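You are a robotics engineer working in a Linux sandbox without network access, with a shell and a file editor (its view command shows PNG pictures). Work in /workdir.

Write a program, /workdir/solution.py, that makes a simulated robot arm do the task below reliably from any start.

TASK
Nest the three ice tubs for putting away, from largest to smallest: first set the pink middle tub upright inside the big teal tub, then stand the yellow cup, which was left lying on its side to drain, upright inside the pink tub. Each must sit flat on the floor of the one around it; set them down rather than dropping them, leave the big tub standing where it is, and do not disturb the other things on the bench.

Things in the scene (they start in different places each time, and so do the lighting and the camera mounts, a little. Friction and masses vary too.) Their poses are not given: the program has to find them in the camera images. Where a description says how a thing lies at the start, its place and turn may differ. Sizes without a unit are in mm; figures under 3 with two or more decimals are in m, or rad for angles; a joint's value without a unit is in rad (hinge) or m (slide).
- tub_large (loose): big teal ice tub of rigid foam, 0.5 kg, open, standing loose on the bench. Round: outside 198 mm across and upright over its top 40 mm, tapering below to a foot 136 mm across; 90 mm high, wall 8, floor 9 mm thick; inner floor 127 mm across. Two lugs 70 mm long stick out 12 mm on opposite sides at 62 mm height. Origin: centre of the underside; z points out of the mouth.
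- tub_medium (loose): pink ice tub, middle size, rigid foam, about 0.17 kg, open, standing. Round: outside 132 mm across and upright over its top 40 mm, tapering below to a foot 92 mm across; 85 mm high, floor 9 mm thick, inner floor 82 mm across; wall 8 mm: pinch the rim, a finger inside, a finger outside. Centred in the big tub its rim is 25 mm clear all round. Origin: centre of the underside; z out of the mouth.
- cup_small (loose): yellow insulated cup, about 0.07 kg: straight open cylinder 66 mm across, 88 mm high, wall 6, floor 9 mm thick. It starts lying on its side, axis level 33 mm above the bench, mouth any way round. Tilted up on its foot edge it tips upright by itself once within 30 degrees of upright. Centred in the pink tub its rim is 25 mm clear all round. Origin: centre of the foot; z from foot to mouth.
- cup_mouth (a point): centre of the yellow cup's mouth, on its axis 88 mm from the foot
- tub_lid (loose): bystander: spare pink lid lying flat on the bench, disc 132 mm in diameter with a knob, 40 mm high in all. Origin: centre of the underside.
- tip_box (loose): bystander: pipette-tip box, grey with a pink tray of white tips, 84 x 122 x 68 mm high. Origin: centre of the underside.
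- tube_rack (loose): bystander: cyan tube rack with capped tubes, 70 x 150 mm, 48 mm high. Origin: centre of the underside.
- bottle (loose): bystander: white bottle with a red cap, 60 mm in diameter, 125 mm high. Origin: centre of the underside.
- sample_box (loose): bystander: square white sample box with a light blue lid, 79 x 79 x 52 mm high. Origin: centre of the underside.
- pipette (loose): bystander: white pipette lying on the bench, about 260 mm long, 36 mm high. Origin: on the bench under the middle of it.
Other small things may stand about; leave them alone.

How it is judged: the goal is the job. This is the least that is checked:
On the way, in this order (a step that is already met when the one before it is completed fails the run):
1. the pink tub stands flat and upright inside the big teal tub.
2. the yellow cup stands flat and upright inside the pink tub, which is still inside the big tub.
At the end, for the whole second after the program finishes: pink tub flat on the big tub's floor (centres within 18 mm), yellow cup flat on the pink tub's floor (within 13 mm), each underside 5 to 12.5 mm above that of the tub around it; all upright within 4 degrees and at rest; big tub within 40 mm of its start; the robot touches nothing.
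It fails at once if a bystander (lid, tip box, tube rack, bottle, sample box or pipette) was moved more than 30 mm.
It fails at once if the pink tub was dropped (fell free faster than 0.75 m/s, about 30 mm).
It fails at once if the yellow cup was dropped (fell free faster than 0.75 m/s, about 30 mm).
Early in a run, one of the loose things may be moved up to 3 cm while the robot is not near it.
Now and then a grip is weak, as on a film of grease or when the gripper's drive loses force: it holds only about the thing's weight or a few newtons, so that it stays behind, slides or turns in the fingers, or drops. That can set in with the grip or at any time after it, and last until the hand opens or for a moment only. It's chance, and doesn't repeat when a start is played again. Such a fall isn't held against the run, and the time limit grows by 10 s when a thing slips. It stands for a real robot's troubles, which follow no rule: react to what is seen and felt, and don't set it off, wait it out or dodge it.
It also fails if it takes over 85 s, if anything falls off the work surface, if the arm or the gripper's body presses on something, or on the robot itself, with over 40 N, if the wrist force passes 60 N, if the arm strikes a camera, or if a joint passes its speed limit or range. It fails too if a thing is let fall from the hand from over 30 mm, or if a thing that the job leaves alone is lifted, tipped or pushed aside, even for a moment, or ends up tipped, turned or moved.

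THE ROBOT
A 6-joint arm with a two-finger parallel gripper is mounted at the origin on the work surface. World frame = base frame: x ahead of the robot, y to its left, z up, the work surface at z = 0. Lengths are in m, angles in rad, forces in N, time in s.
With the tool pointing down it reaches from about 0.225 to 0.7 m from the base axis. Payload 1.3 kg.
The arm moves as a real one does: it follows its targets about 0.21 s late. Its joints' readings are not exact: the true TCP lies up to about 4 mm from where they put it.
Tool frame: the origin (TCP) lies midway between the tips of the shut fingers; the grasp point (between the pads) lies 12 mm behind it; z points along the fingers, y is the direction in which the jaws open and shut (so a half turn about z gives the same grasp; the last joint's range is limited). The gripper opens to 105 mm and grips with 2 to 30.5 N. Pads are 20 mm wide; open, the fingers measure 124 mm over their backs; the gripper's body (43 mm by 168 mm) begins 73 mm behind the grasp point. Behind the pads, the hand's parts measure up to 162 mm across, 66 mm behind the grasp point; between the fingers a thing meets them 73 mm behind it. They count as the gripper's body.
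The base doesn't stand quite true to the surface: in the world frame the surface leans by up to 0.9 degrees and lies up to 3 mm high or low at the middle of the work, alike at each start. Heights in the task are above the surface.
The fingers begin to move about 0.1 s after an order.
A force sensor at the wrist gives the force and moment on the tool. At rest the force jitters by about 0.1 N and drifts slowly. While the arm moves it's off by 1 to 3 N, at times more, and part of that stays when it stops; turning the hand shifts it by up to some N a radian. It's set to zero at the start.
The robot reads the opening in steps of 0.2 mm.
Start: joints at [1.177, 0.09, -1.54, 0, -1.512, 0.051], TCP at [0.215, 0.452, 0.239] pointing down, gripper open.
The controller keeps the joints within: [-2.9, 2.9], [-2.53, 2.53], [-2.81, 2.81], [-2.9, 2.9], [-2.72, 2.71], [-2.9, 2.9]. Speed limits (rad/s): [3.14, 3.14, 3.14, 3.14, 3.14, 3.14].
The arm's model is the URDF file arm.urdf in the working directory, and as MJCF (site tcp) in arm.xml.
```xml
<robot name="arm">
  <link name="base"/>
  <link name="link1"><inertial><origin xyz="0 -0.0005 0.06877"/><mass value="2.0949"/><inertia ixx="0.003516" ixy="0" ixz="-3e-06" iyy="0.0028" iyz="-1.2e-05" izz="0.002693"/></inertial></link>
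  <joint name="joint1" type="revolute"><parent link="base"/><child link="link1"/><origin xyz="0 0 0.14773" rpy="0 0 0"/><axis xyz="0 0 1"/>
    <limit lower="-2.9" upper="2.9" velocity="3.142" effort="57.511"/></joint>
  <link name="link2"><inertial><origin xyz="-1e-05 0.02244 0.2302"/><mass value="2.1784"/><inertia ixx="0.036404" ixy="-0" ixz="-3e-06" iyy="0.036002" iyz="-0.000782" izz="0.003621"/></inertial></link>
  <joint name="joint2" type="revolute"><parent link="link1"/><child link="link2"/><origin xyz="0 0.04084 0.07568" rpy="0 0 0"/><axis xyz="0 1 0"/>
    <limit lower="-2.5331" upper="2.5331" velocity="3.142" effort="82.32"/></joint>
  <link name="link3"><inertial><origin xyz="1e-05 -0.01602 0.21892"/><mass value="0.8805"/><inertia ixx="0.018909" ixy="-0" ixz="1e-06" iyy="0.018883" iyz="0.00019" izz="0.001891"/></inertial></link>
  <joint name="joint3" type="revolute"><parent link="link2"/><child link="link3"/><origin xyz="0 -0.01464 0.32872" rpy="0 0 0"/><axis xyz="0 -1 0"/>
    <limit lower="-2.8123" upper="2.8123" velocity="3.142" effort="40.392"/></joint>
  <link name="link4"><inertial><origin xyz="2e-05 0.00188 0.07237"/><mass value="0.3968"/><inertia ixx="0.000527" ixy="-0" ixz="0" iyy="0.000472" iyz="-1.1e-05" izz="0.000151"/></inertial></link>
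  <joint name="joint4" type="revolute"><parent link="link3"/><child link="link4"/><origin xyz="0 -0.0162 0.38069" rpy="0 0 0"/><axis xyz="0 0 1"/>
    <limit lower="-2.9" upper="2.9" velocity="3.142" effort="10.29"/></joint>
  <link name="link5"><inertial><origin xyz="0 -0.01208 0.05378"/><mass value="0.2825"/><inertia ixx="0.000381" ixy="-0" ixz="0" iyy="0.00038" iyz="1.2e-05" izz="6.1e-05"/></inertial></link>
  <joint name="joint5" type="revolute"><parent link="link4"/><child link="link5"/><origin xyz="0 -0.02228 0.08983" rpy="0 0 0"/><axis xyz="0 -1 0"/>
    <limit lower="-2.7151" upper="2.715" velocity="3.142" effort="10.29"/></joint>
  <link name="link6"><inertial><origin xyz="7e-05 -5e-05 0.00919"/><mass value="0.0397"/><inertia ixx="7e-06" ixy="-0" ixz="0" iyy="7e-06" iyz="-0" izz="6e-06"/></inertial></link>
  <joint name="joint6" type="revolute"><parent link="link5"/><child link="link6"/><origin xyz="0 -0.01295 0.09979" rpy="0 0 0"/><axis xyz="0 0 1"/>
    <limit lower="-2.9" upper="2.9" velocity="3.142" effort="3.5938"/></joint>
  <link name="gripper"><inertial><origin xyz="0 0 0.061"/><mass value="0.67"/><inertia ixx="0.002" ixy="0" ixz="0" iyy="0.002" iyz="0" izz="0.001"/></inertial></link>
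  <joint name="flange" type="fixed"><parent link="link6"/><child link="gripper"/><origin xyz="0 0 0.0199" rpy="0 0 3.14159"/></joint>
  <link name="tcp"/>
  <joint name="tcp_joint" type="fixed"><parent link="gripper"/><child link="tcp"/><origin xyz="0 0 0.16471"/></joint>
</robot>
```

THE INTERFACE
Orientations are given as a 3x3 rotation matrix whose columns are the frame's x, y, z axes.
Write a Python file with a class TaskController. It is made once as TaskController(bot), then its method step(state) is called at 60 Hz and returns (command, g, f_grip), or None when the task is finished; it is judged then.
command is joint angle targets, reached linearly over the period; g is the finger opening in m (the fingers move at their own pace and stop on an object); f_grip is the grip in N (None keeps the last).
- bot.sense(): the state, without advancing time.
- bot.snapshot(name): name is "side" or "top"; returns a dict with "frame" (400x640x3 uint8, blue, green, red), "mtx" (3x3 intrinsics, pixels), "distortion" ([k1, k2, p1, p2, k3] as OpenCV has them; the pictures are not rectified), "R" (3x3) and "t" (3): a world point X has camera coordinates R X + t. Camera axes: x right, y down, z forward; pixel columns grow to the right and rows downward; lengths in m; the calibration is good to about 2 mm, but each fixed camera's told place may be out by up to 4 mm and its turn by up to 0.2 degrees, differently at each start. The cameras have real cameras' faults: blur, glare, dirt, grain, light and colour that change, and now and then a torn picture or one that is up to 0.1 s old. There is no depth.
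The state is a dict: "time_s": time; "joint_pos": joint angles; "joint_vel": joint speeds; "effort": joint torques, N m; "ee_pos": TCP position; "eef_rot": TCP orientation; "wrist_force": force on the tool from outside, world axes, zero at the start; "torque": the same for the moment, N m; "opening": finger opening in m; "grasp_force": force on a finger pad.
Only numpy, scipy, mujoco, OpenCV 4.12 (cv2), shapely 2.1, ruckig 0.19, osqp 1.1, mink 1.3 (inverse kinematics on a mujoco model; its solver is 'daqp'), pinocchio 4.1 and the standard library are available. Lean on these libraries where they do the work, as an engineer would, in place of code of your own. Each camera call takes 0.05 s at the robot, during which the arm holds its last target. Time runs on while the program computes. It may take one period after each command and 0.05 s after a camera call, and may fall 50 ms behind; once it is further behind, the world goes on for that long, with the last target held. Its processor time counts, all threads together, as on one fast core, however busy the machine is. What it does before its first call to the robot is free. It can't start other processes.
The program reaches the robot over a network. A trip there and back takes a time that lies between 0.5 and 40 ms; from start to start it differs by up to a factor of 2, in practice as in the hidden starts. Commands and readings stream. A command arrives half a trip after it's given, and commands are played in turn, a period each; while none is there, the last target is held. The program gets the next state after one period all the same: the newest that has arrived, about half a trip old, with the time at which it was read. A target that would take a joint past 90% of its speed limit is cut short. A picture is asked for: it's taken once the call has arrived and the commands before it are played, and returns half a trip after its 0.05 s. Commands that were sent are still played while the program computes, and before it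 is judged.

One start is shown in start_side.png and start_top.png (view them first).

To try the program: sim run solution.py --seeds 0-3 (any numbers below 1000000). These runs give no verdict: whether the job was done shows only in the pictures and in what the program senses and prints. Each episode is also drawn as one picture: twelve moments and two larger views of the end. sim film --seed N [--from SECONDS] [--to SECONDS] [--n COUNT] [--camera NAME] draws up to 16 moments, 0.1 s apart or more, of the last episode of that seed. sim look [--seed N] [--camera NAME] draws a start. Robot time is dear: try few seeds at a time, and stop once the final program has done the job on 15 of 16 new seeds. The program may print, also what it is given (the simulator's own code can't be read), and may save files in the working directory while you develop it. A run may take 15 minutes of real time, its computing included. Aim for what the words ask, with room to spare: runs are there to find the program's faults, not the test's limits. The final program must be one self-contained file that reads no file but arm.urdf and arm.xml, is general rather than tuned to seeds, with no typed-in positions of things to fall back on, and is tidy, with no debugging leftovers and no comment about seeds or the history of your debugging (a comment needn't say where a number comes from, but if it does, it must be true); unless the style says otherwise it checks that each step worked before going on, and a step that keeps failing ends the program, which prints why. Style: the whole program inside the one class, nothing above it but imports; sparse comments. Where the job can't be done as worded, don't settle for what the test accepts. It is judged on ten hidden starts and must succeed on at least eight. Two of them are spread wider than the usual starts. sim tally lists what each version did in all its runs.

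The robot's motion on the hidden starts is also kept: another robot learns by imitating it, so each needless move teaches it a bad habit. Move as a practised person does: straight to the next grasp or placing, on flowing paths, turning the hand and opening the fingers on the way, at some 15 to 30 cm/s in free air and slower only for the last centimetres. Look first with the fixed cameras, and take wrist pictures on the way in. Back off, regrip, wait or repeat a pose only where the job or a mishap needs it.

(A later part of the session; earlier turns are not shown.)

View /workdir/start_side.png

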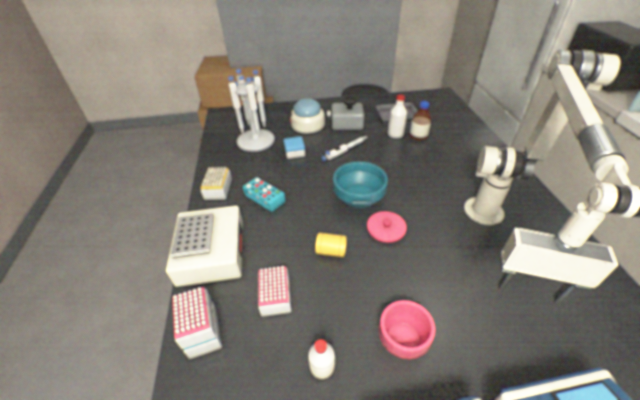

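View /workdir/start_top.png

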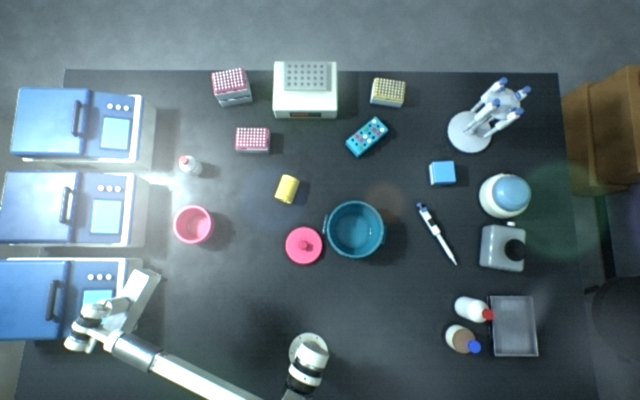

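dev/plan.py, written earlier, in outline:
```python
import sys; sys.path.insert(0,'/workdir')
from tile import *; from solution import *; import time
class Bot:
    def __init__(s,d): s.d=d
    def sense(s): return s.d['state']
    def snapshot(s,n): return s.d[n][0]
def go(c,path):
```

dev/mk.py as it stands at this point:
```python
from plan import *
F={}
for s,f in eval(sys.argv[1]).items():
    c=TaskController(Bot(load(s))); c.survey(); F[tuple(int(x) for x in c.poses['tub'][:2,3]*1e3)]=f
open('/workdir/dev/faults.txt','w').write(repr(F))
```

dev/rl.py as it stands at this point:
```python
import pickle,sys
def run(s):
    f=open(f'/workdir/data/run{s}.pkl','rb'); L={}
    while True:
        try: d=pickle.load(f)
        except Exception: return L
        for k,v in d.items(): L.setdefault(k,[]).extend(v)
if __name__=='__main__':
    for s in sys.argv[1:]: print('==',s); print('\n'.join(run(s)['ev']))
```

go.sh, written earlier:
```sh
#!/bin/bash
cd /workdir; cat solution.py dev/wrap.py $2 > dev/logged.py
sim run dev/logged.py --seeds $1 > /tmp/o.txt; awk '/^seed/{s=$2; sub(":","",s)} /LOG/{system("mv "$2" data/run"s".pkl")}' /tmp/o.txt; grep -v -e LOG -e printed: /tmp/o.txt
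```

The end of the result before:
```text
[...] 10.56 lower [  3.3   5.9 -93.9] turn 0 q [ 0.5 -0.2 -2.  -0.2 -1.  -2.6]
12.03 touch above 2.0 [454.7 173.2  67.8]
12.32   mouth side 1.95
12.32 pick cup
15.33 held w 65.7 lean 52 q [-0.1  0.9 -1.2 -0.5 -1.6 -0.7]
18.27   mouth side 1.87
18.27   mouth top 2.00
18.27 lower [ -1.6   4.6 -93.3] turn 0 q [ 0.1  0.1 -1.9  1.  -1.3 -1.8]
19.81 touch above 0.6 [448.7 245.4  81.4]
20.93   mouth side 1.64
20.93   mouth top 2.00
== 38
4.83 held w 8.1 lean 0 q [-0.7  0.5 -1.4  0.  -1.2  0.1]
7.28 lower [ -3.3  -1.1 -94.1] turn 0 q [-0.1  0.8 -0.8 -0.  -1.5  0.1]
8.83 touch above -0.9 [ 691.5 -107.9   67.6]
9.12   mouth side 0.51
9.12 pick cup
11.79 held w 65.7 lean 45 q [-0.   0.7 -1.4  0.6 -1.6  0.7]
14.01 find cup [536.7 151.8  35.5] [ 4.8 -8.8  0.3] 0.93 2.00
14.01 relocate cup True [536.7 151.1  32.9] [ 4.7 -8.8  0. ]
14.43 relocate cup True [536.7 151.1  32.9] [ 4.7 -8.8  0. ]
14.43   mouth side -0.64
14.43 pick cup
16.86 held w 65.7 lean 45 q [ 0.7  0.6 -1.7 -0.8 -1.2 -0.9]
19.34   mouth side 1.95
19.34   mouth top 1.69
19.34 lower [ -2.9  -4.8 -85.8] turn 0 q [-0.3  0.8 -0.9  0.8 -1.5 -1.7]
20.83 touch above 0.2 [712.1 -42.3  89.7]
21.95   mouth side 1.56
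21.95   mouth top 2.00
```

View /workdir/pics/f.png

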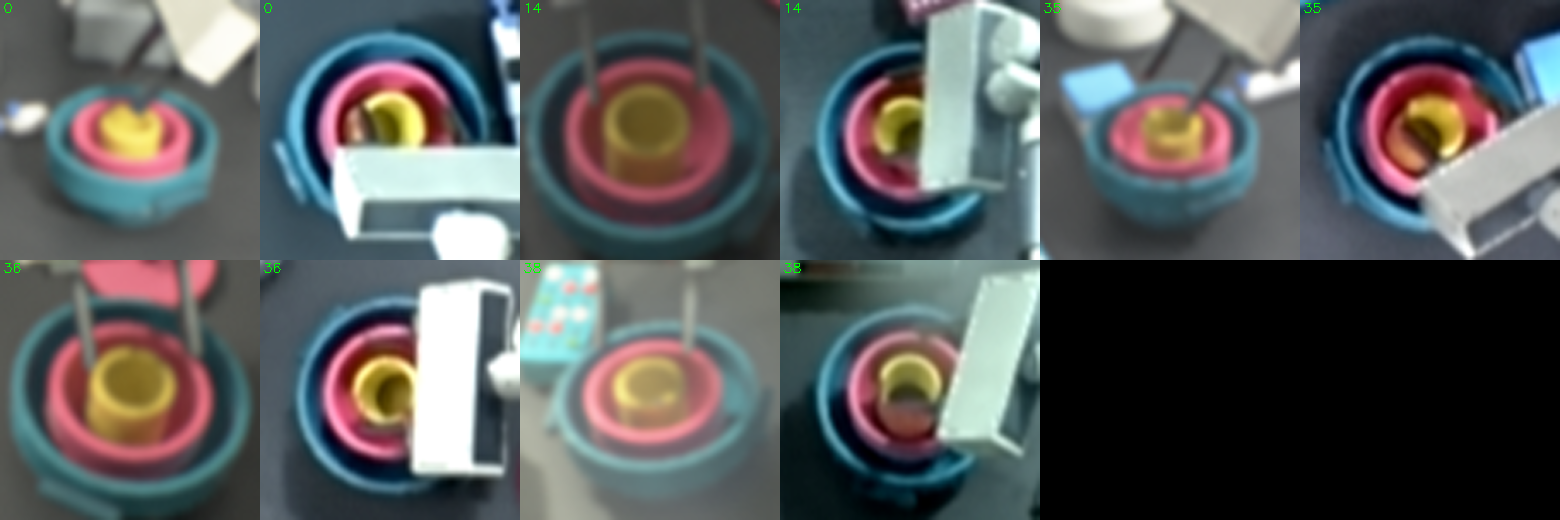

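```bash
cd /workdir; export OMP_NUM_THREADS=1; cat > dev/inside.py <<'E'
from plan import *
import collections
K=collections.Counter()
for s in range(0,40,2):
  c=TaskController(Bot(load(s))); c.survey(); P=dict(c.poses); st0=dict(c.state); q0=c.q.copy(); g=np.random.default_rng(s)
  for n,tilt,off in(('cup',0,.007),('cup',.35,0),('cup',.8,0),('cup',1.57,0),('cup',2.4,0),('cup',3.14,.004),('pink',0,.015),('pink',.4,.005),('pink',1.1,0),('pink',1.6,0)):
    c.poses=dict(P); c.state=dict(st0); c.q=q0.copy(); c.held=None; c.opening=0
    if n=='cup': c.poses['pink']=c.frame(c.seat('pink'),c.UP)
    T=c.frame(c.seat(n)+off*c.direction(g.uniform(0,7),1.571),c.direction(g.uniform(0,7),tilt))
    while c.distance(c.HOST[n],c.apply(T,c.rings(n))).min()<-.001: T[2,3]+=.001
    c.poses[n]=T
    try:
        path,op=c.plan_pick(n); go(c,path); gp=c.hand_gaps(c.hand()[None],np.array([op]))[1:].min(); c.held=Record(name=n,grasp=np.linalg.inv(T)@c.hand(),width=c.WIDTH[n]); k='nest' if c.plan_put(n)[1] else 'regrip'
    except c.Mishap as e: k=str(e)
    K[n,tilt,k]+=1
for k in sorted(K): print(k,K[k])
E
python dev/inside.py; python dev/mk.py "{25:('cup',1.9,.25,'open'),34:('cup',2.9,.25,'open')}"; bash dev/go.sh 25,34 dev/inject.py; python dev/rl.py 25 34 | grep -v -e ' fit ' -e 'mouth.* -\?0.00' -e '^0\.1'
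```

```bash
cd /workdir; sed -n '470,$p' solution.py; wc -l solution.py; awk 'length>120' solution.py | wc -l
```

```text
('cup', 0, 'nest') 20
('cup', 0.35, 'nest') 20
('cup', 0.8, 'nest') 19
('cup', 0.8, 'there is no room to grasp it') 1
('cup', 1.57, 'regrip') 20
('cup', 2.4, 'regrip') 20
('cup', 3.14, 'regrip') 20
('pink', 0, 'nest') 20
('pink', 0.4, 'nest') 20
('pink', 1.1, 'nest') 20
('pink', 1.6, 'nest') 17
('pink', 1.6, 'there is no room to grasp it') 3
seed 25: ran (21.34 s, 1.04 s of it while the program computed)
  peaks (forces smoothed over 0.04 s; joint_speed as a share of its limit): {'wrist_N': 4.52, 'joint_speed': 0.55}
    fault ('cup', 1.9, 0.25, 'open')
    12.9 s, yellow cup: it slipped in the fingers
    Done: all three are nested.
    offsets [ 3.9 -2.4] [ 1.5 -6. ] mouth 3.8
seed 34: ran (24.86 s, 0.98 s of it while the program computed)
  peaks (forces smoothed over 0.04 s; joint_speed as a share of its limit): {'wrist_N': 7.83, 'joint_speed': 0.6}
    fault ('cup', 2.9, 0.25, 'open')
    14.6 s, yellow cup: it slipped in the fingers
    17.5 s, yellow cup: it slipped in the fingers
    Done: all three are nested.
    offsets [2.7 0.6] [0.3 0.7] mouth 5.5
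seed 25 drawn, picture: /workdir/pics/film_74_25.png
seed 34 drawn, picture: /workdir/pics/film_74_34.png
2 run
== 25
2.77 held w 9.2 lean 0 q [ 0.6 -0.  -2.  -0.  -1.1  0. ]
6.12 lower [  3.9  -4.1 -93.7] turn 0 q [-0.7  0.6 -1.1 -0.  -1.4  0.4]
7.52 touch above 3.4 [ 493.2 -417.2   72.6]
7.82   mouth side 1.30
7.82 pick cup
10.68 held w 65.7 lean 45 q [-0.4  0.7 -1.4  0.7 -1.4  1. ]
13.50 find cup [ 543.8 -376.8   67.7] [-0.4 -1.6 -9.9] 0.34 0.77
13.50 relocate cup True [ 544.2 -375.    65.2] [ -0.  -0. -10.]
13.92 relocate cup True [ 544.2 -375.8   65.2] [ -0.  -0. -10.]
13.92   mouth side -1.28
13.92 pick cup
16.08 held w 66.4 lean 25 q [-0.7  1.  -0.8  0.3 -1.7 -2.3]
17.38   mouth side -0.49
17.38   mouth top 2.00
17.38 lower [ -0.2  -1.3 -89.4] turn 0 q [-0.7  1.  -0.6  0.3 -1.9 -2.2]
18.87 touch above 0.5 [ 546.8 -380.    65.4]
19.97   mouth side 1.02
19.97   mouth top 2.00
== 34
4.59 held w 9.2 lean 0 q [-0.5  0.1 -1.9  0.  -1.1 -0.8]
7.24 lower [  2.8   3.7 -94.6] turn 0 q [ 0.4  0.1 -1.7  0.  -1.3 -0.6]
8.68 touch above 2.9 [460.6 173.9  68.8]
8.98   mouth side 0.79
8.98 pick cup
11.52 held w 65.7 lean 45 q [ 0.6  1.1 -0.8  0.4 -1.9  0.5]
14.16   mouth side 0.97
14.16   mouth top 2.00
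14.16 lower [ -0.7   2.2 -91.2] turn 0 q [-0.1  0.2 -1.6  0.8 -1.4 -1.8]
15.33 relocate cup True [518.3 146.   62. ] [-0. -0. 10.]
15.44 relocate cup True [518.2 146.   62. ] [-0. -0. 10.]
15.44   mouth side 1.95
15.44 pick cup
16.82 held w 66.2 lean 45 q [-0.1  0.2 -1.9  0.9 -1.1 -1.8]
18.02 relocate cup True [513.1 142.9  62. ] [-0.  0. 10.]
18.13 relocate cup True [513. 143.  62.] [-0.  0. 10.]
18.13   mouth side 1.95
18.13 pick cup
19.53 held w 66.2 lean 45 q [-0.1  0.2 -1.9  0.9 -1.1 -1.8]
20.92   mouth side 1.46
20.92   mouth top 2.00
20.92 lower [  0.1  -1.4 -89.8] turn 0 q [-0.1  0.1 -1.8  0.8 -1.2 -1.7]
22.35 touch above 0.7 [515.7 147.8  85.4]
23.47   mouth side 1.67
23.47   mouth top 2.00
```

```text
        return (np.linalg.norm(offset[..., :2], axis=-1) < 0.09) & (beside < 0.04) & (jaws @ hand[:3, 1] > 0.9)

    def ways(self, name, goal):
        """The straight stretches by which the empty hand leaves its place and comes to a grasp."""
        tcp = self.fk(self.q)[:3, 3]
        back = self.UP if name == "cup" else -goal[:3, 2]
        if self.poised(goal) and back[2] > 0.9:
            return 0 * self.UP, np.clip(0.9 * (tcp[2] - goal[2, 3]), 0, 0.08) * back
        return np.clip(0.19 - tcp[2], 0, 0.08) * self.UP, 0.08 * back

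    def plan_put(self, name):
        """The path to just above the host's rim or, failing that, to a free place for a regrip."""
        above_rim = self.height[self.HOST[name]] + 0.003
        for options, lift, nesting in (self.nest_options, above_rim, True), (self.regrip_options, 0.03, False):
            puts = options(name, self.held.grasp[None])
            for i, j in self.ranked(puts.cost + self.effort(self.q, puts.joints)):
                hand = puts.hands[i, j].copy()
                hand[2, 3] += lift
                way_out = np.clip(0.17 - self.state["ee_pos"][2], 0, 0.08) * self.UP
                path = self.route(hand, self.opening, way_out, 0.03 * self.UP)
                if path:
                    return path, nesting
        raise self.Mishap("there is no way to set it down")

    def regrip_options(self, name, grasps):
        """Ways to set a thing in the open: the tub upright, the cup lying with an end to the side camera."""
        spots = np.array([reach * self.direction(bearing, np.pi / 2) + 0.033 * self.UP
                          for reach in np.linspace(0.34, 0.58, 13) for bearing in np.linspace(-0.66, 0.66, 34)])
        room = np.delete(self.gaps(spots, name), 1, axis=0).min(0)
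        far = np.linalg.norm(spots - self.state["ee_pos"], axis=1)
        spot = spots[np.argmax(np.minimum(room, 0.13) - 0.08 * far)]
        bearing = np.arctan2(*(self.eyes["side"] - spot)[1::-1])
        axes = [self.direction(bearing + turn + end, np.pi / 2) for turn, end in product((-0.4, 0, 0.4), (0, np.pi))]
        found = [self.options(self.rested(name, self.frame(spot, axis)), grasps, self.WIDTH[name], name)
                 for axis in (axes if name == "cup" else [self.UP])]
        return Record(**{key: np.concatenate([getattr(f, key) for f in found]) for key in vars(found[0])})

    @staticmethod
    def ranked(cost):
        best = np.argsort(cost, axis=None)[:min(8, np.isfinite(cost).sum())]
        return zip(*np.unravel_index(best, cost.shape))

    # ---- Geometry ----

    @staticmethod
    def direction(bearing, tilt):
        return np.array([np.cos(bearing) * np.sin(tilt), np.sin(bearing) * np.sin(tilt), np.cos(tilt)])

    def frame(self, centre, axis):
        """A pose with z along the axis and x as far up as can be."""
        axis = axis / np.linalg.norm(axis)
        x = self.UP if abs(axis[2]) < 0.999 else np.array([1.0, 0, 0])
        y = np.cross(axis, x) / np.linalg.norm(np.cross(axis, x))
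        return np.vstack([np.c_[np.cross(y, axis), y, axis, centre], [0, 0, 0, 1]])

    @staticmethod
    def apply(pose, points):
        return points @ np.swapaxes(pose[..., :3, :3], -1, -2) + pose[..., None, :3, 3]

    @staticmethod
    def differs(a, b, distance, angle):
        return np.linalg.norm(a[:3, 3] - b[:3, 3]) > distance or abs(a[:3, 2] @ b[:3, 2]) < np.cos(angle)

    @staticmethod
    def bench(points):
        """Height of the slightly leaning work surface, as measured with the two cameras."""
        return 0.0007 + 0.004 * (points[..., 0] - 0.5) - 0.006 * points[..., 1]

    def rested(self, name, pose):
        """The pose moved up or down until the thing touches the bench."""
        pose = pose.copy()
        pose[2, 3] += self.bench(pose[:3, 3]) - self.apply(pose, self.rings(name))[:, 2].min()
        return pose

    def centred(self, name, pose):
        """The pose as the shut jaws force it to be."""
        jaws, tcp = self.hand()[:3, 1], self.hand()[:3, 3]
        across = (pose[:3, 3] - tcp) @ jaws
        slide = np.copysign(self.grasps[name].poses[0, 1, 3], across) - across
        return self.frame(pose[:3, 3] + slide * jaws, pose[:3, 2] - (pose[:3, 2] @ jaws) * jaws)

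    def rings(self, name, count=36):
        radius, z = np.repeat(self.OUTSIDE[name], count, axis=0).T
        angle = np.arange(len(z)) * 2 * np.pi / count
        return np.stack([radius * np.cos(angle), radius * np.sin(angle), z - self.height[name] / 2], 1)

    def distance_field(self, name):
        """Signed distance to a thing, by height (from 250 mm below its middle) and radius, per mm."""
        top = self.height[name]
        section = [(0, 0)] + self.OUTSIDE[name] + self.INSIDE.get(name, [(0, top)])[::-1]
        solid = np.zeros((500, 300), np.uint8)
        for part in [section, self.LUGS] if name == "tub" else [section]:
            cv2.fillPoly(solid, [np.round(1000 * np.add(part, [0, 0.25 - top / 2])).astype(np.int32)], 1)
        return (distance_transform_edt(1 - solid) - distance_transform_edt(solid)) / 1000

    def distance(self, name, points):
        offset = 1000 * (points - self.poses[name][:3, 3])
        z = offset @ self.poses[name][:3, 2]
        radius = np.sqrt(np.abs(np.einsum("...i,...i", offset, offset) - z * z))
        return self.fields[name][np.clip(z + 250.5, 0, 499).astype(int), np.minimum(radius + 0.5, 299).astype(int)]

    def gaps(self, points, ignore):
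        """Distances to the clutter, the bench, whatever stands round the work area, and each thing."""
        x, y, z = np.moveaxis(points, -1, 0)
        cell = np.clip((points[..., :2] - self.CORNER) / self.CELL + 0.5, 0, np.subtract(self.GRID, 1)).astype(int)
        border = np.min([0.85 - x, 0.6 - y, y + 0.53, 0.7 * (x + y) + 0.2, np.hypot(x, y) - 0.11], 0)
        return np.array([np.maximum(self.clutter_gap[cell[..., 0], cell[..., 1]], z - self.CLUTTER_HEIGHT),
                         z - self.bench(points), np.maximum(border, z - self.EQUIPMENT_HEIGHT)]
                        + [self.distance(name, points) for name in self.poses if name != ignore])

    @staticmethod
    def hand_model():
        """Balls that line the shut hand: x, y, z, radius, and the share of the opening they move by."""
        fingers = [(x, side * r, -z, r, side / 2) for side, x in product((-1, 1), (-0.005, 0.005)) for z, r in
                   ((0.004, 0.005), (0.014, 0.005), (0.024, 0.005), (0.035, 0.0055), (0.048, 0.0065), (0.064, 0.008))]
        palm = [(0, y, -0.092, 0.014, 0) for y in np.linspace(-0.069, 0.069, 9)]
        edges = [(x, y, -0.089, 0.005, 0) for x in (-0.0175, 0.0175) for y in np.linspace(-0.081, 0.081, 13)]
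        body = [(0, y, -z, 0.025, 0) for z in (0.113, 0.145) for y in np.linspace(-0.066, 0.066, 6)]
        wrist = [(0, 0, -0.19, 0.033, 0), (0, 0, -0.23, 0.035, 0), (0, 0, -0.284, 0.055, 0)]
        return np.array(fingers + palm + edges + body + wrist)

    def hand_points(self, hands, openings):
        spread = np.multiply.outer(np.maximum(openings, self.held.width if self.held else 0), self.hand_balls[:, 4])
        return self.apply(hands, self.hand_balls[:, :3]) + spread[..., None] * hands[:, None, :3, 1]

    def hand_gaps(self, hands, openings, carried=None, grasp=None):
        """Least distance of each obstacle from each hand pose and, given a grasp, from what it carries."""
        gaps = (self.gaps(self.hand_points(hands, openings), carried) - self.hand_balls[:, 3]).min(-1)
        if grasp is None:
            return gaps
        load = self.apply(hands @ np.linalg.inv(grasp), self.rings(carried, 16))
        return np.minimum(gaps, self.gaps(load, carried).min(-1))

    def robot_balls(self, hands, joints):
        """Centres and radii of balls that cover hand and arm, for telling what they hide."""
        shoulder = self.model.body_pos[1:3, 2].sum() * self.UP
        elbow = shoulder + self.model.body_pos[3, 2] * self.direction(joints[:, 0], joints[:, 1]).T
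        wrist = hands[:, :3, 3] + self.hand_balls[-1, 2] * hands[:, :3, 2]
        hinge = np.cross(wrist - elbow, hands[:, :3, 2])
        wrist = wrist + 0.035 * hinge / np.linalg.norm(hinge, axis=1, keepdims=True)
        arm = np.concatenate([np.linspace(shoulder, elbow, 6, axis=1), np.linspace(elbow, wrist, 14, axis=1)], 1)
        return (np.concatenate([self.hand_points(hands, self.state["opening"]), arm], 1),
                np.r_[self.hand_balls[:, 3] + 0.004, [0.07] * 6, [0.04] * 11, [0.055] * 3])

    @staticmethod
    def sight_gap(eye, points, balls):
        """How far the lines of sight to the points pass from the balls in front of them."""
        centres, radii = balls[0] - eye, balls[1][:, None]
        reach = np.linalg.norm(points - eye, axis=1)
        along = centres @ (points - eye).T / reach
        beside = np.sqrt(np.abs((centres ** 2).sum(-1, keepdims=True) - along ** 2))
        return np.where(along < reach + radii, beside - radii, 1).min(-2)

    # ---- Vision ----

    def look(self, cameras=CAMERAS):
        shots = {camera: self.bot.snapshot(camera) for camera in cameras}
        self.state = self.bot.sense()
        if self.held:
            self.poses[self.held.name] = self.hand() @ np.linalg.inv(self.held.grasp)
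        return [self.develop(camera, shot) for camera, shot in shots.items()]

    def robot_now(self):
        centres, radii = self.robot_balls(self.hand()[None], np.array([self.state["joint_pos"]]))
        return centres[0], radii

    def develop(self, camera, shot):
        """Undistorts a picture and works out how much of each thing's colour every pixel has."""
        image = cv2.undistort(shot["frame"], shot["mtx"], shot["distortion"])
        b, g, r = cv2.split(cv2.GaussianBlur(image.astype(np.float32), (5, 5), 0.8))
        pink = np.maximum(r - g - np.maximum(g - b, 0), -10)
        tint = {"tub": np.maximum(np.minimum(g, b) - r, -10), "cup": np.maximum(np.minimum(r, g) - b, -10),
                "pink": pink, "lid": pink, "bottle": np.maximum(r - np.maximum(g, b) - np.abs(g - b), 0)}
        lens = np.array(shot["mtx"])
        lens[:2, 2] += self.shift[camera]
        self.eyes[camera] = -shot["R"].T @ shot["t"]
        return Record(camera=camera, image=image, tint=tint, matrix=lens @ np.c_[shot["R"], shot["t"]],
                      eye=self.eyes[camera], robot=self.robot_now())

    @staticmethod
    def project(view, points):
        rays = points @ view.matrix[:, :3].T + view.matrix[:, 3]
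        return rays[..., :2] / rays[..., 2:]

    @staticmethod
    def sample(image, pixels):
        return cv2.remap(image, pixels.astype(np.float32), None, cv2.INTER_LINEAR, borderMode=cv2.BORDER_REPLICATE)

    def overhead(self, view, image, z):
        """The image laid onto the bench map at height z."""
        plane = [[0, self.CELL, self.CORNER[0]], [self.CELL, 0, self.CORNER[1]], [0, 0, z], [0, 0, 1]]
        return cv2.warpPerspective(image, view.matrix @ plane, self.GRID[::-1], flags=cv2.INTER_LINEAR | cv2.WARP_INVERSE_MAP)

    def visible(self, eye, robot, name, points):
        towards = (eye - points) / np.linalg.norm(eye - points, axis=1, keepdims=True)
        rays = points + np.arange(0.012, 0.15, 0.007)[:, None, None] * towards
        clear = [self.distance(other, rays).min(0) > 0.006 for other in self.poses if other not in (name, "lid")]
        return np.all(clear + [self.sight_gap(eye, points, robot) > 0.002, ~self.before_lid(eye, name, points)], 0)

    def before_lid(self, eye, name, points):
        """Which points of the pink tub cannot be told from the pink lid behind them."""
        if name != "pink" or "lid" not in self.poses:
            return np.zeros(points.shape[:-1], bool)
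        lid = self.poses["lid"][:3, 3]
        behind = eye + (points - eye) * (lid[2] - eye[2]) / (points[..., 2:] - eye[2])
        return np.linalg.norm(behind - lid, axis=-1) < 0.078

    def outline(self, view, name, pose, count=64):
        """Points of a thing that make its silhouette, and their outward normals in the picture."""
        points = self.apply(pose, self.rings(name))
        pixels = self.project(view, points)
        hull = cv2.convexHull(pixels.astype(np.float32), returnPoints=False)[:, 0]
        hull = np.append(hull, hull[0])
        sides = np.diff(pixels[hull], axis=0)
        lengths = np.hypot(*sides.T)
        marks = (np.arange(count) + 0.5) * lengths.sum() / count
        i = np.searchsorted(lengths.cumsum(), marks)
        back = ((lengths.cumsum()[i] - marks) / lengths[i])[:, None]
        return back * points[hull[i]] + (1 - back) * points[hull[i + 1]], sides[i, ::-1] * [1, -1] / lengths[i, None]

    def fit(self, views, name, pose, freedom=RESTING, slack=0.3):
        """Fits a silhouette to the colour edges, starting from the pose.

        Each picture may be shifted by about `slack` pixels, and its blur may swell the outline.
        """
        pose = pose.copy()
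        prior = np.array(freedom + (slack, slack, 1.0) * len(views)) ** -2.0
        total = np.zeros(len(prior))
        axes = np.eye(3) if freedom in (self.RESTING, self.FREE) else self.hand()[:3, :3]
        for reach in (9, 6, 4, 3, 2.5, 2.5):
            normal, gradient, matched, seen = np.diag(prior), -prior * total, [], []
            steps = np.arange(-reach - 1, reach + 1.1, 0.5)
            places = steps[2:-2]
            for k, view in enumerate(views):
                own = slice(6 + 3 * k, 9 + 3 * k)
                points, normals = self.outline(view, name, pose)
                pixels = self.project(view, points)
                shown = self.visible(view.eye, view.robot, name, points)
                shown &= ((pixels > 4) & (pixels < np.subtract(view.image.shape[1::-1], 5))).all(1)
                across = (pixels + total[own][:2])[:, None] + (steps + total[own][2])[:, None] * normals[:, None]
                colours = self.sample(view.image, across) / 255
                bleached = np.clip((colours.max(2) - 0.88) / 0.12, 0, 1) * colours.min(2) ** 2
                profile = 25 * np.arcsinh(self.sample(view.tint[name], across) * (1 + bleached) / 25)
                fall = np.maximum(profile[:, :-4] - profile[:, 4:], 0)
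                peak = (fall * np.exp(-0.5 * (places / reach) ** 2)).argmax(1)
                strength = fall[np.arange(len(fall)), peak]
                crest = np.maximum(fall - strength[:, None] / 2, 0) * (np.abs(places - places[peak, None]) <= 2.5) + 1e-6
                miss = crest @ places / crest.sum(1)
                usual = np.median(strength[shown]) if shown.any() else 0
                trust = shown * np.minimum(strength / max(6, usual / 2), 1) ** 2
                weight = 0.45 * trust / (1 + (2 * miss / reach) ** 2) ** 2
                depth = points @ view.matrix[2, :3] + view.matrix[2, 3]
                slide = (normals @ view.matrix[:2, :3] - np.outer((normals * pixels).sum(1), view.matrix[2, :3])) / depth[:, None]
                jacobian = np.zeros((len(points), len(total)))
< truncated lines 255-269 >
...(-1, 3)[:, :2], matched=matched.sum(), stereo=seen.min() > 0.2)

    def find(self, views, name, axes, heights=(), slack=0.4):
        """Searches the whole bench; given heights to try, the thing need not rest on it."""
        radius = max(self.rings(name)[:, 0].max(), 0.042) / self.CELL
        levels = heights or [0.015 if name == "lid" else 0.04]
        cells = np.moveaxis(np.meshgrid(*(self.CORNER[k] + self.CELL * np.arange(self.GRID[k]) for k in (0, 1)),
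                                        levels, indexing="ij"), 0, -1)
        tints = [np.dstack([self.overhead(view, view.tint[name], z) for z in levels])
                 * ~self.before_lid(view.eye, name, cells) for view in views]
        out = np.hypot(*(np.indices((55, 55)) - 27)) / radius
        disc, surround = out < 1, (out > 1.1) & (out < 1.35)
        blob = disc / disc.sum() - 0.5 * surround / surround.sum()
        likely = np.atleast_3d(cv2.filter2D(np.sqrt(np.clip(tints, 0, 80) + 10).sum(0), -1, blob))
        fits, freedom = [], self.FREE if heights else self.RESTING
        for _ in range(2 if len(axes) > 1 else 4):
            spot = cells.reshape(-1, 3)[likely.argmax()]
            likely[np.linalg.norm((cells - spot)[..., :2], axis=-1) < 1.3 * radius * self.CELL] = 0
            for axis in axes:
                pose = self.frame(spot, axis)
                fits.append(self.fit(views, name, pose if heights else self.rested(name, pose), freedom, slack))
        best = sorted(fits, key=lambda fit: fit.score + 0.1 * fit.matched)[-2:]
        return max((self.fit(views, name, fit.pose, freedom, slack) for fit in best), key=lambda fit: fit.score)

    def survey(self):
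        """Finds everything at the start, and brings the two cameras into agreement."""
        views, shifts = self.look(), []
        self.poses = {}
        lying = [self.direction(bearing, np.pi / 2) for bearing in np.arange(4) * np.pi / 4]
        for name in ("tub", "lid", "pink", "cup"):
            fit = self.find(views, name, lying if name == "cup" else [self.UP], slack=2.0)
            if fit.good:
                self.poses[name] = fit.pose
                shifts.append(fit.shifts)
            elif name != "lid":
                return False
        for view, shift in zip(views, np.median(shifts, 0)):
            self.shift[view.camera] += shift
            view.matrix[:2] += np.outer(shift, view.matrix[2])
        self.map_bench(views)
        self.judge_mouth(views)
        return True

    def track(self, views, name):
        """Follows a resting thing that may have been pushed a little; says whether it was seen."""
        fits = [self.fit(views, name, self.poses[name])]
        if fits[0].score < 0.17 * fits[0].seen:
            for bearing in np.arange(6) * np.pi / 3:
                pose = self.poses[name].copy()
                pose[:3, 3] += 0.025 * self.direction(bearing, np.pi / 2)
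                fits.append(self.fit(views, name, pose))
        best = max(fits, key=lambda fit: fit.score + 0.03 * (fit is fits[0]))
        if best.good and best.seen > 0.45:
            self.poses[name] = best.pose
        return best.good or fits[0].seen < 0.45

    def still_there(self, name):
        """A glance on the way in, by the camera with the better view; a second one if the thing has moved."""
        before = self.poses[name]
        points, robot = self.apply(before, self.rings(name)), self.robot_now()
        cameras = sorted(self.CAMERAS, key=lambda camera: -self.visible(self.eyes[camera], robot, name, points).mean())
        views = self.look(cameras[:1])
        fit = self.fit(views, name, before)
        if fit.seen < 0.3 or fit.score > 0.2 * fit.seen and not self.differs(before, fit.pose, 0.005, 0.12):
            return True
        views += self.look(cameras[1:])
        if not self.track(views, name):
            raise self.Mishap("it is no longer where it was")
        return not self.differs(before, self.poses[name], 0.005, 0.12)

    def confirm(self, views, name):
        """Checks that a thing just set down is there, and stands or lies as it was meant to."""
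        fit = self.fit(views, name, self.poses[name], self.FREE)
        level = self.fit(views, name, self.poses[name])
        if level.seen < 0.45:
            return True
        if level.good:
            self.poses[name] = level.pose
        return level.good and not (fit.score > level.score + 0.14 and self.differs(fit.pose, level.pose, 0.01, 0.17))

    def watch(self, name):
        """Looks until a loose thing is seen at rest, then takes stock of the bench; says whether it was."""
        for _ in range(20):
            before, views = self.poses[name], self.look()
            if not self.relocate(views, name):
                return False
            if not self.differs(before, self.poses[name], 0.002, 0.06):
                self.take_stock(views, name)
                return True
        return False

    def take_stock(self, views, known):
        for name in ("tub", "pink", "cup"):
            if name != known and not self.track(views, name):
                self.relocate(views, name)
        self.map_bench(views)
        self.judge_mouth(views)

    def relocate(self, views, name):
        """Finds a thing in any attitude, first where it was last, then anywhere; says whether it did."""
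        last = self.poses[name]
        free = self.fit(views, name, last, self.FREE)
        if free.score < max(0.1, 0.2 * free.seen):
            axes = [self.UP, -self.UP] + [self.direction(k * np.pi / 3, tilt) for k in range(6) for tilt in (0.7, 1.3)]
            free = max(free, self.find(views, name, axes, heights=(0.04, 0.08, 0.12)), key=lambda fit: fit.score)
        fits = [self.fit(views, name, self.rest_pose(name, pose)) for pose in (last, free.pose)]
        best = max(fits, key=lambda fit: fit.score)
        if free.score > best.score + 0.14:
            # It leans on something; only both cameras together can tell how high.
            if not free.stereo:
                return False
            best = free
        if best.good:
            way_round = np.copysign(1, best.pose[:3, 2] @ last[:3, 2]) if name == "cup" else 1
            self.poses[name] = self.frame(best.pose[:3, 3], way_round * best.pose[:3, 2])
            if name == "cup" and self.differs(best.pose, last, 0.04, 0.5):
                self.mouth_evidence = 0.0
        return best.good

    def rest_pose(self, name, pose):
        """The nearest pose in which a thing rests by itself, in its host or on the bench."""
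        tilts = np.array({"tub": [0], "pink": [0, 1.15, np.pi], "cup": [0, np.pi / 2, np.pi]}[name])
        tilt = tilts[np.abs(tilts - np.arccos(np.clip(pose[2, 2], -1, 1))).argmin()]
        axis = self.direction(np.arctan2(pose[1, 2], pose[0, 2]), tilt)
        if name in self.HOST and np.hypot(*(pose[:3, 3] - self.seat(name))[:2]) < 0.04:
            return self.frame(np.r_[pose[:2, 3], self.seat(name)[2]], self.UP)
        return self.rested(name, self.frame(pose[:3, 3], axis))

    def measure_held(self, views):
        """Updates how the thing sits in the hand."""
        name, hand = self.held.name, self.hand()
        expected = self.poses[name]
        fit = self.fit(views, name, expected, self.GRIPPED if name == "cup" else self.PINCHED)
        # A thing swings about the jaws' axis, unless it has prised them apart.
        prised = self.held.width > self.WIDTH[name] + 0.003
        freedom, pivot = (self.FREE, hand[:3, 0]) if prised else (self.SLIPPED, hand[:3, 1])
        rival = self.fit(views, name, expected, freedom)
        if prised or rival.score < 0.25 * rival.seen:
            pads, rivals = hand[:3, 3] - 0.012 * hand[:3, 2], [rival]
            for turn in Rotation.from_rotvec(np.outer([-1.6, -1.2, -0.8, -0.4, 0.4, 0.8, 1.2, 1.6], pivot)):
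                swung = self.frame(pads + turn.apply(expected[:3, 3] - pads), turn.apply(expected[:3, 2]))
                rivals.append(self.fit(views, name, swung, freedom))
            rival = self.fit(views, name, max(rivals, key=lambda rival: rival.score).pose, freedom)
        if not fit.good and not rival.good:
            return
        # Only a change well beyond the fit's scatter counts as a slip.
        scatter = (0.24 if name == "cup" else 0.35) / np.clip(rival.seen, 0.6, 1.5)
        apart = fit.pose[2, 3] - rival.pose[2, 3] > 0.008 or self.differs(fit.pose, rival.pose, 0.015, scatter)
        slipped = rival.score > fit.score + (0.04 if apart else 0.15)
        turned = slipped and rival.pose[:3, 2] @ fit.pose[:3, 2] < np.cos(scatter)
        self.poses[name] = self.frame((rival if slipped else fit).pose[:3, 3], (rival if turned else fit).pose[:3, 2])
        if name == "cup":
            self.judge_mouth(views)
        self.held.grasp = np.linalg.inv(self.poses[name]) @ hand

    def judge_mouth(self, views):
        """Weighs up which end of the cup is open; says whether that turned its pose round."""
        pose = self.poses["cup"]
        self.mouth_evidence = 0.4 * self.mouth_evidence + sum(self.end_evidence(view, pose) for view in views)
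        wrong = self.mouth_evidence < 0
        if wrong:
            self.poses["cup"], self.mouth_evidence = self.frame(pose[:3, 3], -pose[:3, 2]), -self.mouth_evidence
        return wrong

    def end_evidence(self, view, pose):
        """Evidence that z points out of the mouth, from the end that faces the camera."""
        side = np.sign((view.eye - pose[:3, 3]) @ pose[:3, 2])
        end = self.frame(pose[:3, 3] + side * pose[:3, 2] * self.height["cup"] / 2, side * pose[:3, 2])
        facing = (view.eye - end[:3, 3]) @ end[:3, 2] / np.linalg.norm(view.eye - end[:3, 3])
        circles = self.apply(end, np.linspace(0.1, 1, 10)[:, None, None] * self.rings("cup", 24)[:24] * [1, 1, 0])
        shown = self.visible(view.eye, view.robot, "cup", circles.reshape(-1, 3)).reshape(10, 24)
        if facing < 0.15 or shown[:8].mean() < 0.7:
            return 0.0
        if facing < 0.85:
            return side * self.uneven_shading(view, end, facing) * np.clip((facing - 0.12) / 0.3, 0, 1.3)
        # Seen head on, a mouth is a dark core in a ring of light.
        light = 1 + self.sample(view.image, self.project(view, circles)).mean(2)
        core, ring = np.percentile(light[:7][shown[:7]], 10), np.percentile(light[6:].max(0), 8)
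        return side * np.clip(2 * np.log(max(1 - core / ring, 0.01) / 0.12), -2, 2) * (core < 250)

    def uneven_shading(self, view, end, facing):
        """Above zero if a hollow explains an obliquely seen end of the cup much better than a flat disc."""
        # A patch of the picture round that end, in mm, with the barrel towards negative y.
        reach = np.linalg.norm(view.eye - end[:3, 3])
        sight = (view.eye - end[:3, 3]) / reach
        across = np.cross(end[:3, 2], sight) / np.sqrt(1 - facing ** 2)
        pitch = 2.0
        y, x = np.mgrid[-33 * facing - 16:33 * facing + 12:pitch, -42:43:pitch]
        points = end[:3, 3] + (x[..., None] * across + y[..., None] * np.cross(sight, across)) / 1000

        def half(u, radius):
            return facing * np.sqrt(np.maximum(radius ** 2 - u ** 2, 0))

        def step(depth):
            return np.clip(depth / pitch + 0.5, 0, 1)

        used = (np.abs(x) < 33) & (np.abs(y + 2) < half(x, 33) + 5)
        used[used] = self.visible(view.eye, view.robot, "cup", points[used])
        light = 1 + self.sample(view.image, self.project(view, points))[used][:, 1:].mean(1)

        def residual(shape, hollow):
            dx, dy, skew, blur, swell = shape - 10
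            u, v = x - dx, y - dy - skew * x / 33
            edge, s = half(u, 33) * (1 + swell / 33 / max(facing, 0.2)), u / 33
            barrel, face = step(-edge - v) * step(33 - np.abs(u)), step(edge - v) - step(-edge - v)
            layers = [face] + [(1 - barrel - face) * s ** n for n in range(3)] + [barrel * s ** n for n in range(5)]
            if hollow:
                hole = step(half(u, 27) - v) - step(-half(u, 27) - v)
                layers += [hole, hole * s, hole * s * s, hole * v / 33 / facing]
            basis = cv2.GaussianBlur(np.dstack(layers), (11, 11), max(3.2 * reach + blur, 1) / pitch)[used]
            shades = np.linalg.solve(basis.T @ basis + 1e-3 * np.eye(len(layers)), basis.T @ light)
            return np.r_[(light - basis @ shades) / np.sqrt(len(light)) / np.percentile(light, 80), (shape - 10) / 1000]

        shape = least_squares(residual, np.full(5, 10.0), diff_step=0.02, max_nfev=4, args=(False,)).x
        explained = np.linalg.norm(residual(shape, False) - residual(shape, True))
        evidence = np.clip(np.log(explained / 0.0145 + 1e-6), -1, 1.5)
        if evidence < 0:
            evidence *= np.mean(light[(np.abs(y) < half(x, 27))[used]] < 248)
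        return evidence

    def map_bench(self, views):
        """Maps the bottle, by its red cap, and whatever else stands out from the bench in both pictures."""
        standing, hidden, caps = [], [], []
        ring = cv2.circle(np.zeros((17, 17), np.uint8), (8, 8), 8, 1)
        for view in views:
            size = view.image.shape[1::-1]
            bench = cv2.resize(cv2.medianBlur(view.image[::4, ::4].copy(), 21), size)
            b, g, r = cv2.split(cv2.subtract(cv2.GaussianBlur(view.image, (5, 5), 1), bench, dtype=cv2.CV_16S))
            mask = np.uint8((cv2.max(cv2.max(b, g), r) - cv2.min(cv2.min(b, g), r) > 25) | (b + g + r > 75))
            for name in self.poses:
                hull = cv2.convexHull(self.project(view, self.apply(self.poses[name], self.rings(name))).astype(np.int32))
                cv2.fillConvexPoly(mask, hull, int(view.camera == "side"))
                if view.camera == "top":
                    cv2.polylines(mask, [hull], True, 0, 9)
            cover = np.zeros_like(mask)
            for centre, radius in zip(*view.robot):
                middle, edge = self.project(view, np.array([centre, centre + [radius + 0.015, 0, 0]]))
                cv2.circle(cover, middle.astype(int).tolist(), int(np.linalg.norm(edge - middle)), 1, -1)
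            standing.append([self.overhead(view, mask, z) for z in (0.02, 0.045)])
            hidden.append([self.overhead(view, cover, z) for z in (0.02, 0.045)])
            red = cv2.GaussianBlur(self.overhead(view, view.tint["bottle"], 0.117), (0, 0), 1.2)
            caps.append(np.maximum(red - cv2.dilate(red, ring), 0))
        found = cv2.medianBlur(np.min(standing, 0).max(0), 3) > 0
        self.clutter = np.where(np.any(hidden, (0, 1)), self.clutter, found)
        self.clutter_gap = self.CELL * cv2.distanceTransform(np.uint8(~self.clutter), cv2.DIST_L2, 5)
        cap = np.sqrt(np.prod(np.add(caps, 1.2), 0))
        if cap.max() > (25 if "bottle" in self.poses else 7):
            place = self.CORNER + self.CELL * np.array(np.unravel_index(cap.argmax(), cap.shape))
            self.poses["bottle"] = self.rested("bottle", self.frame(np.r_[place, 0], self.UP))
986 solution.py
5
```

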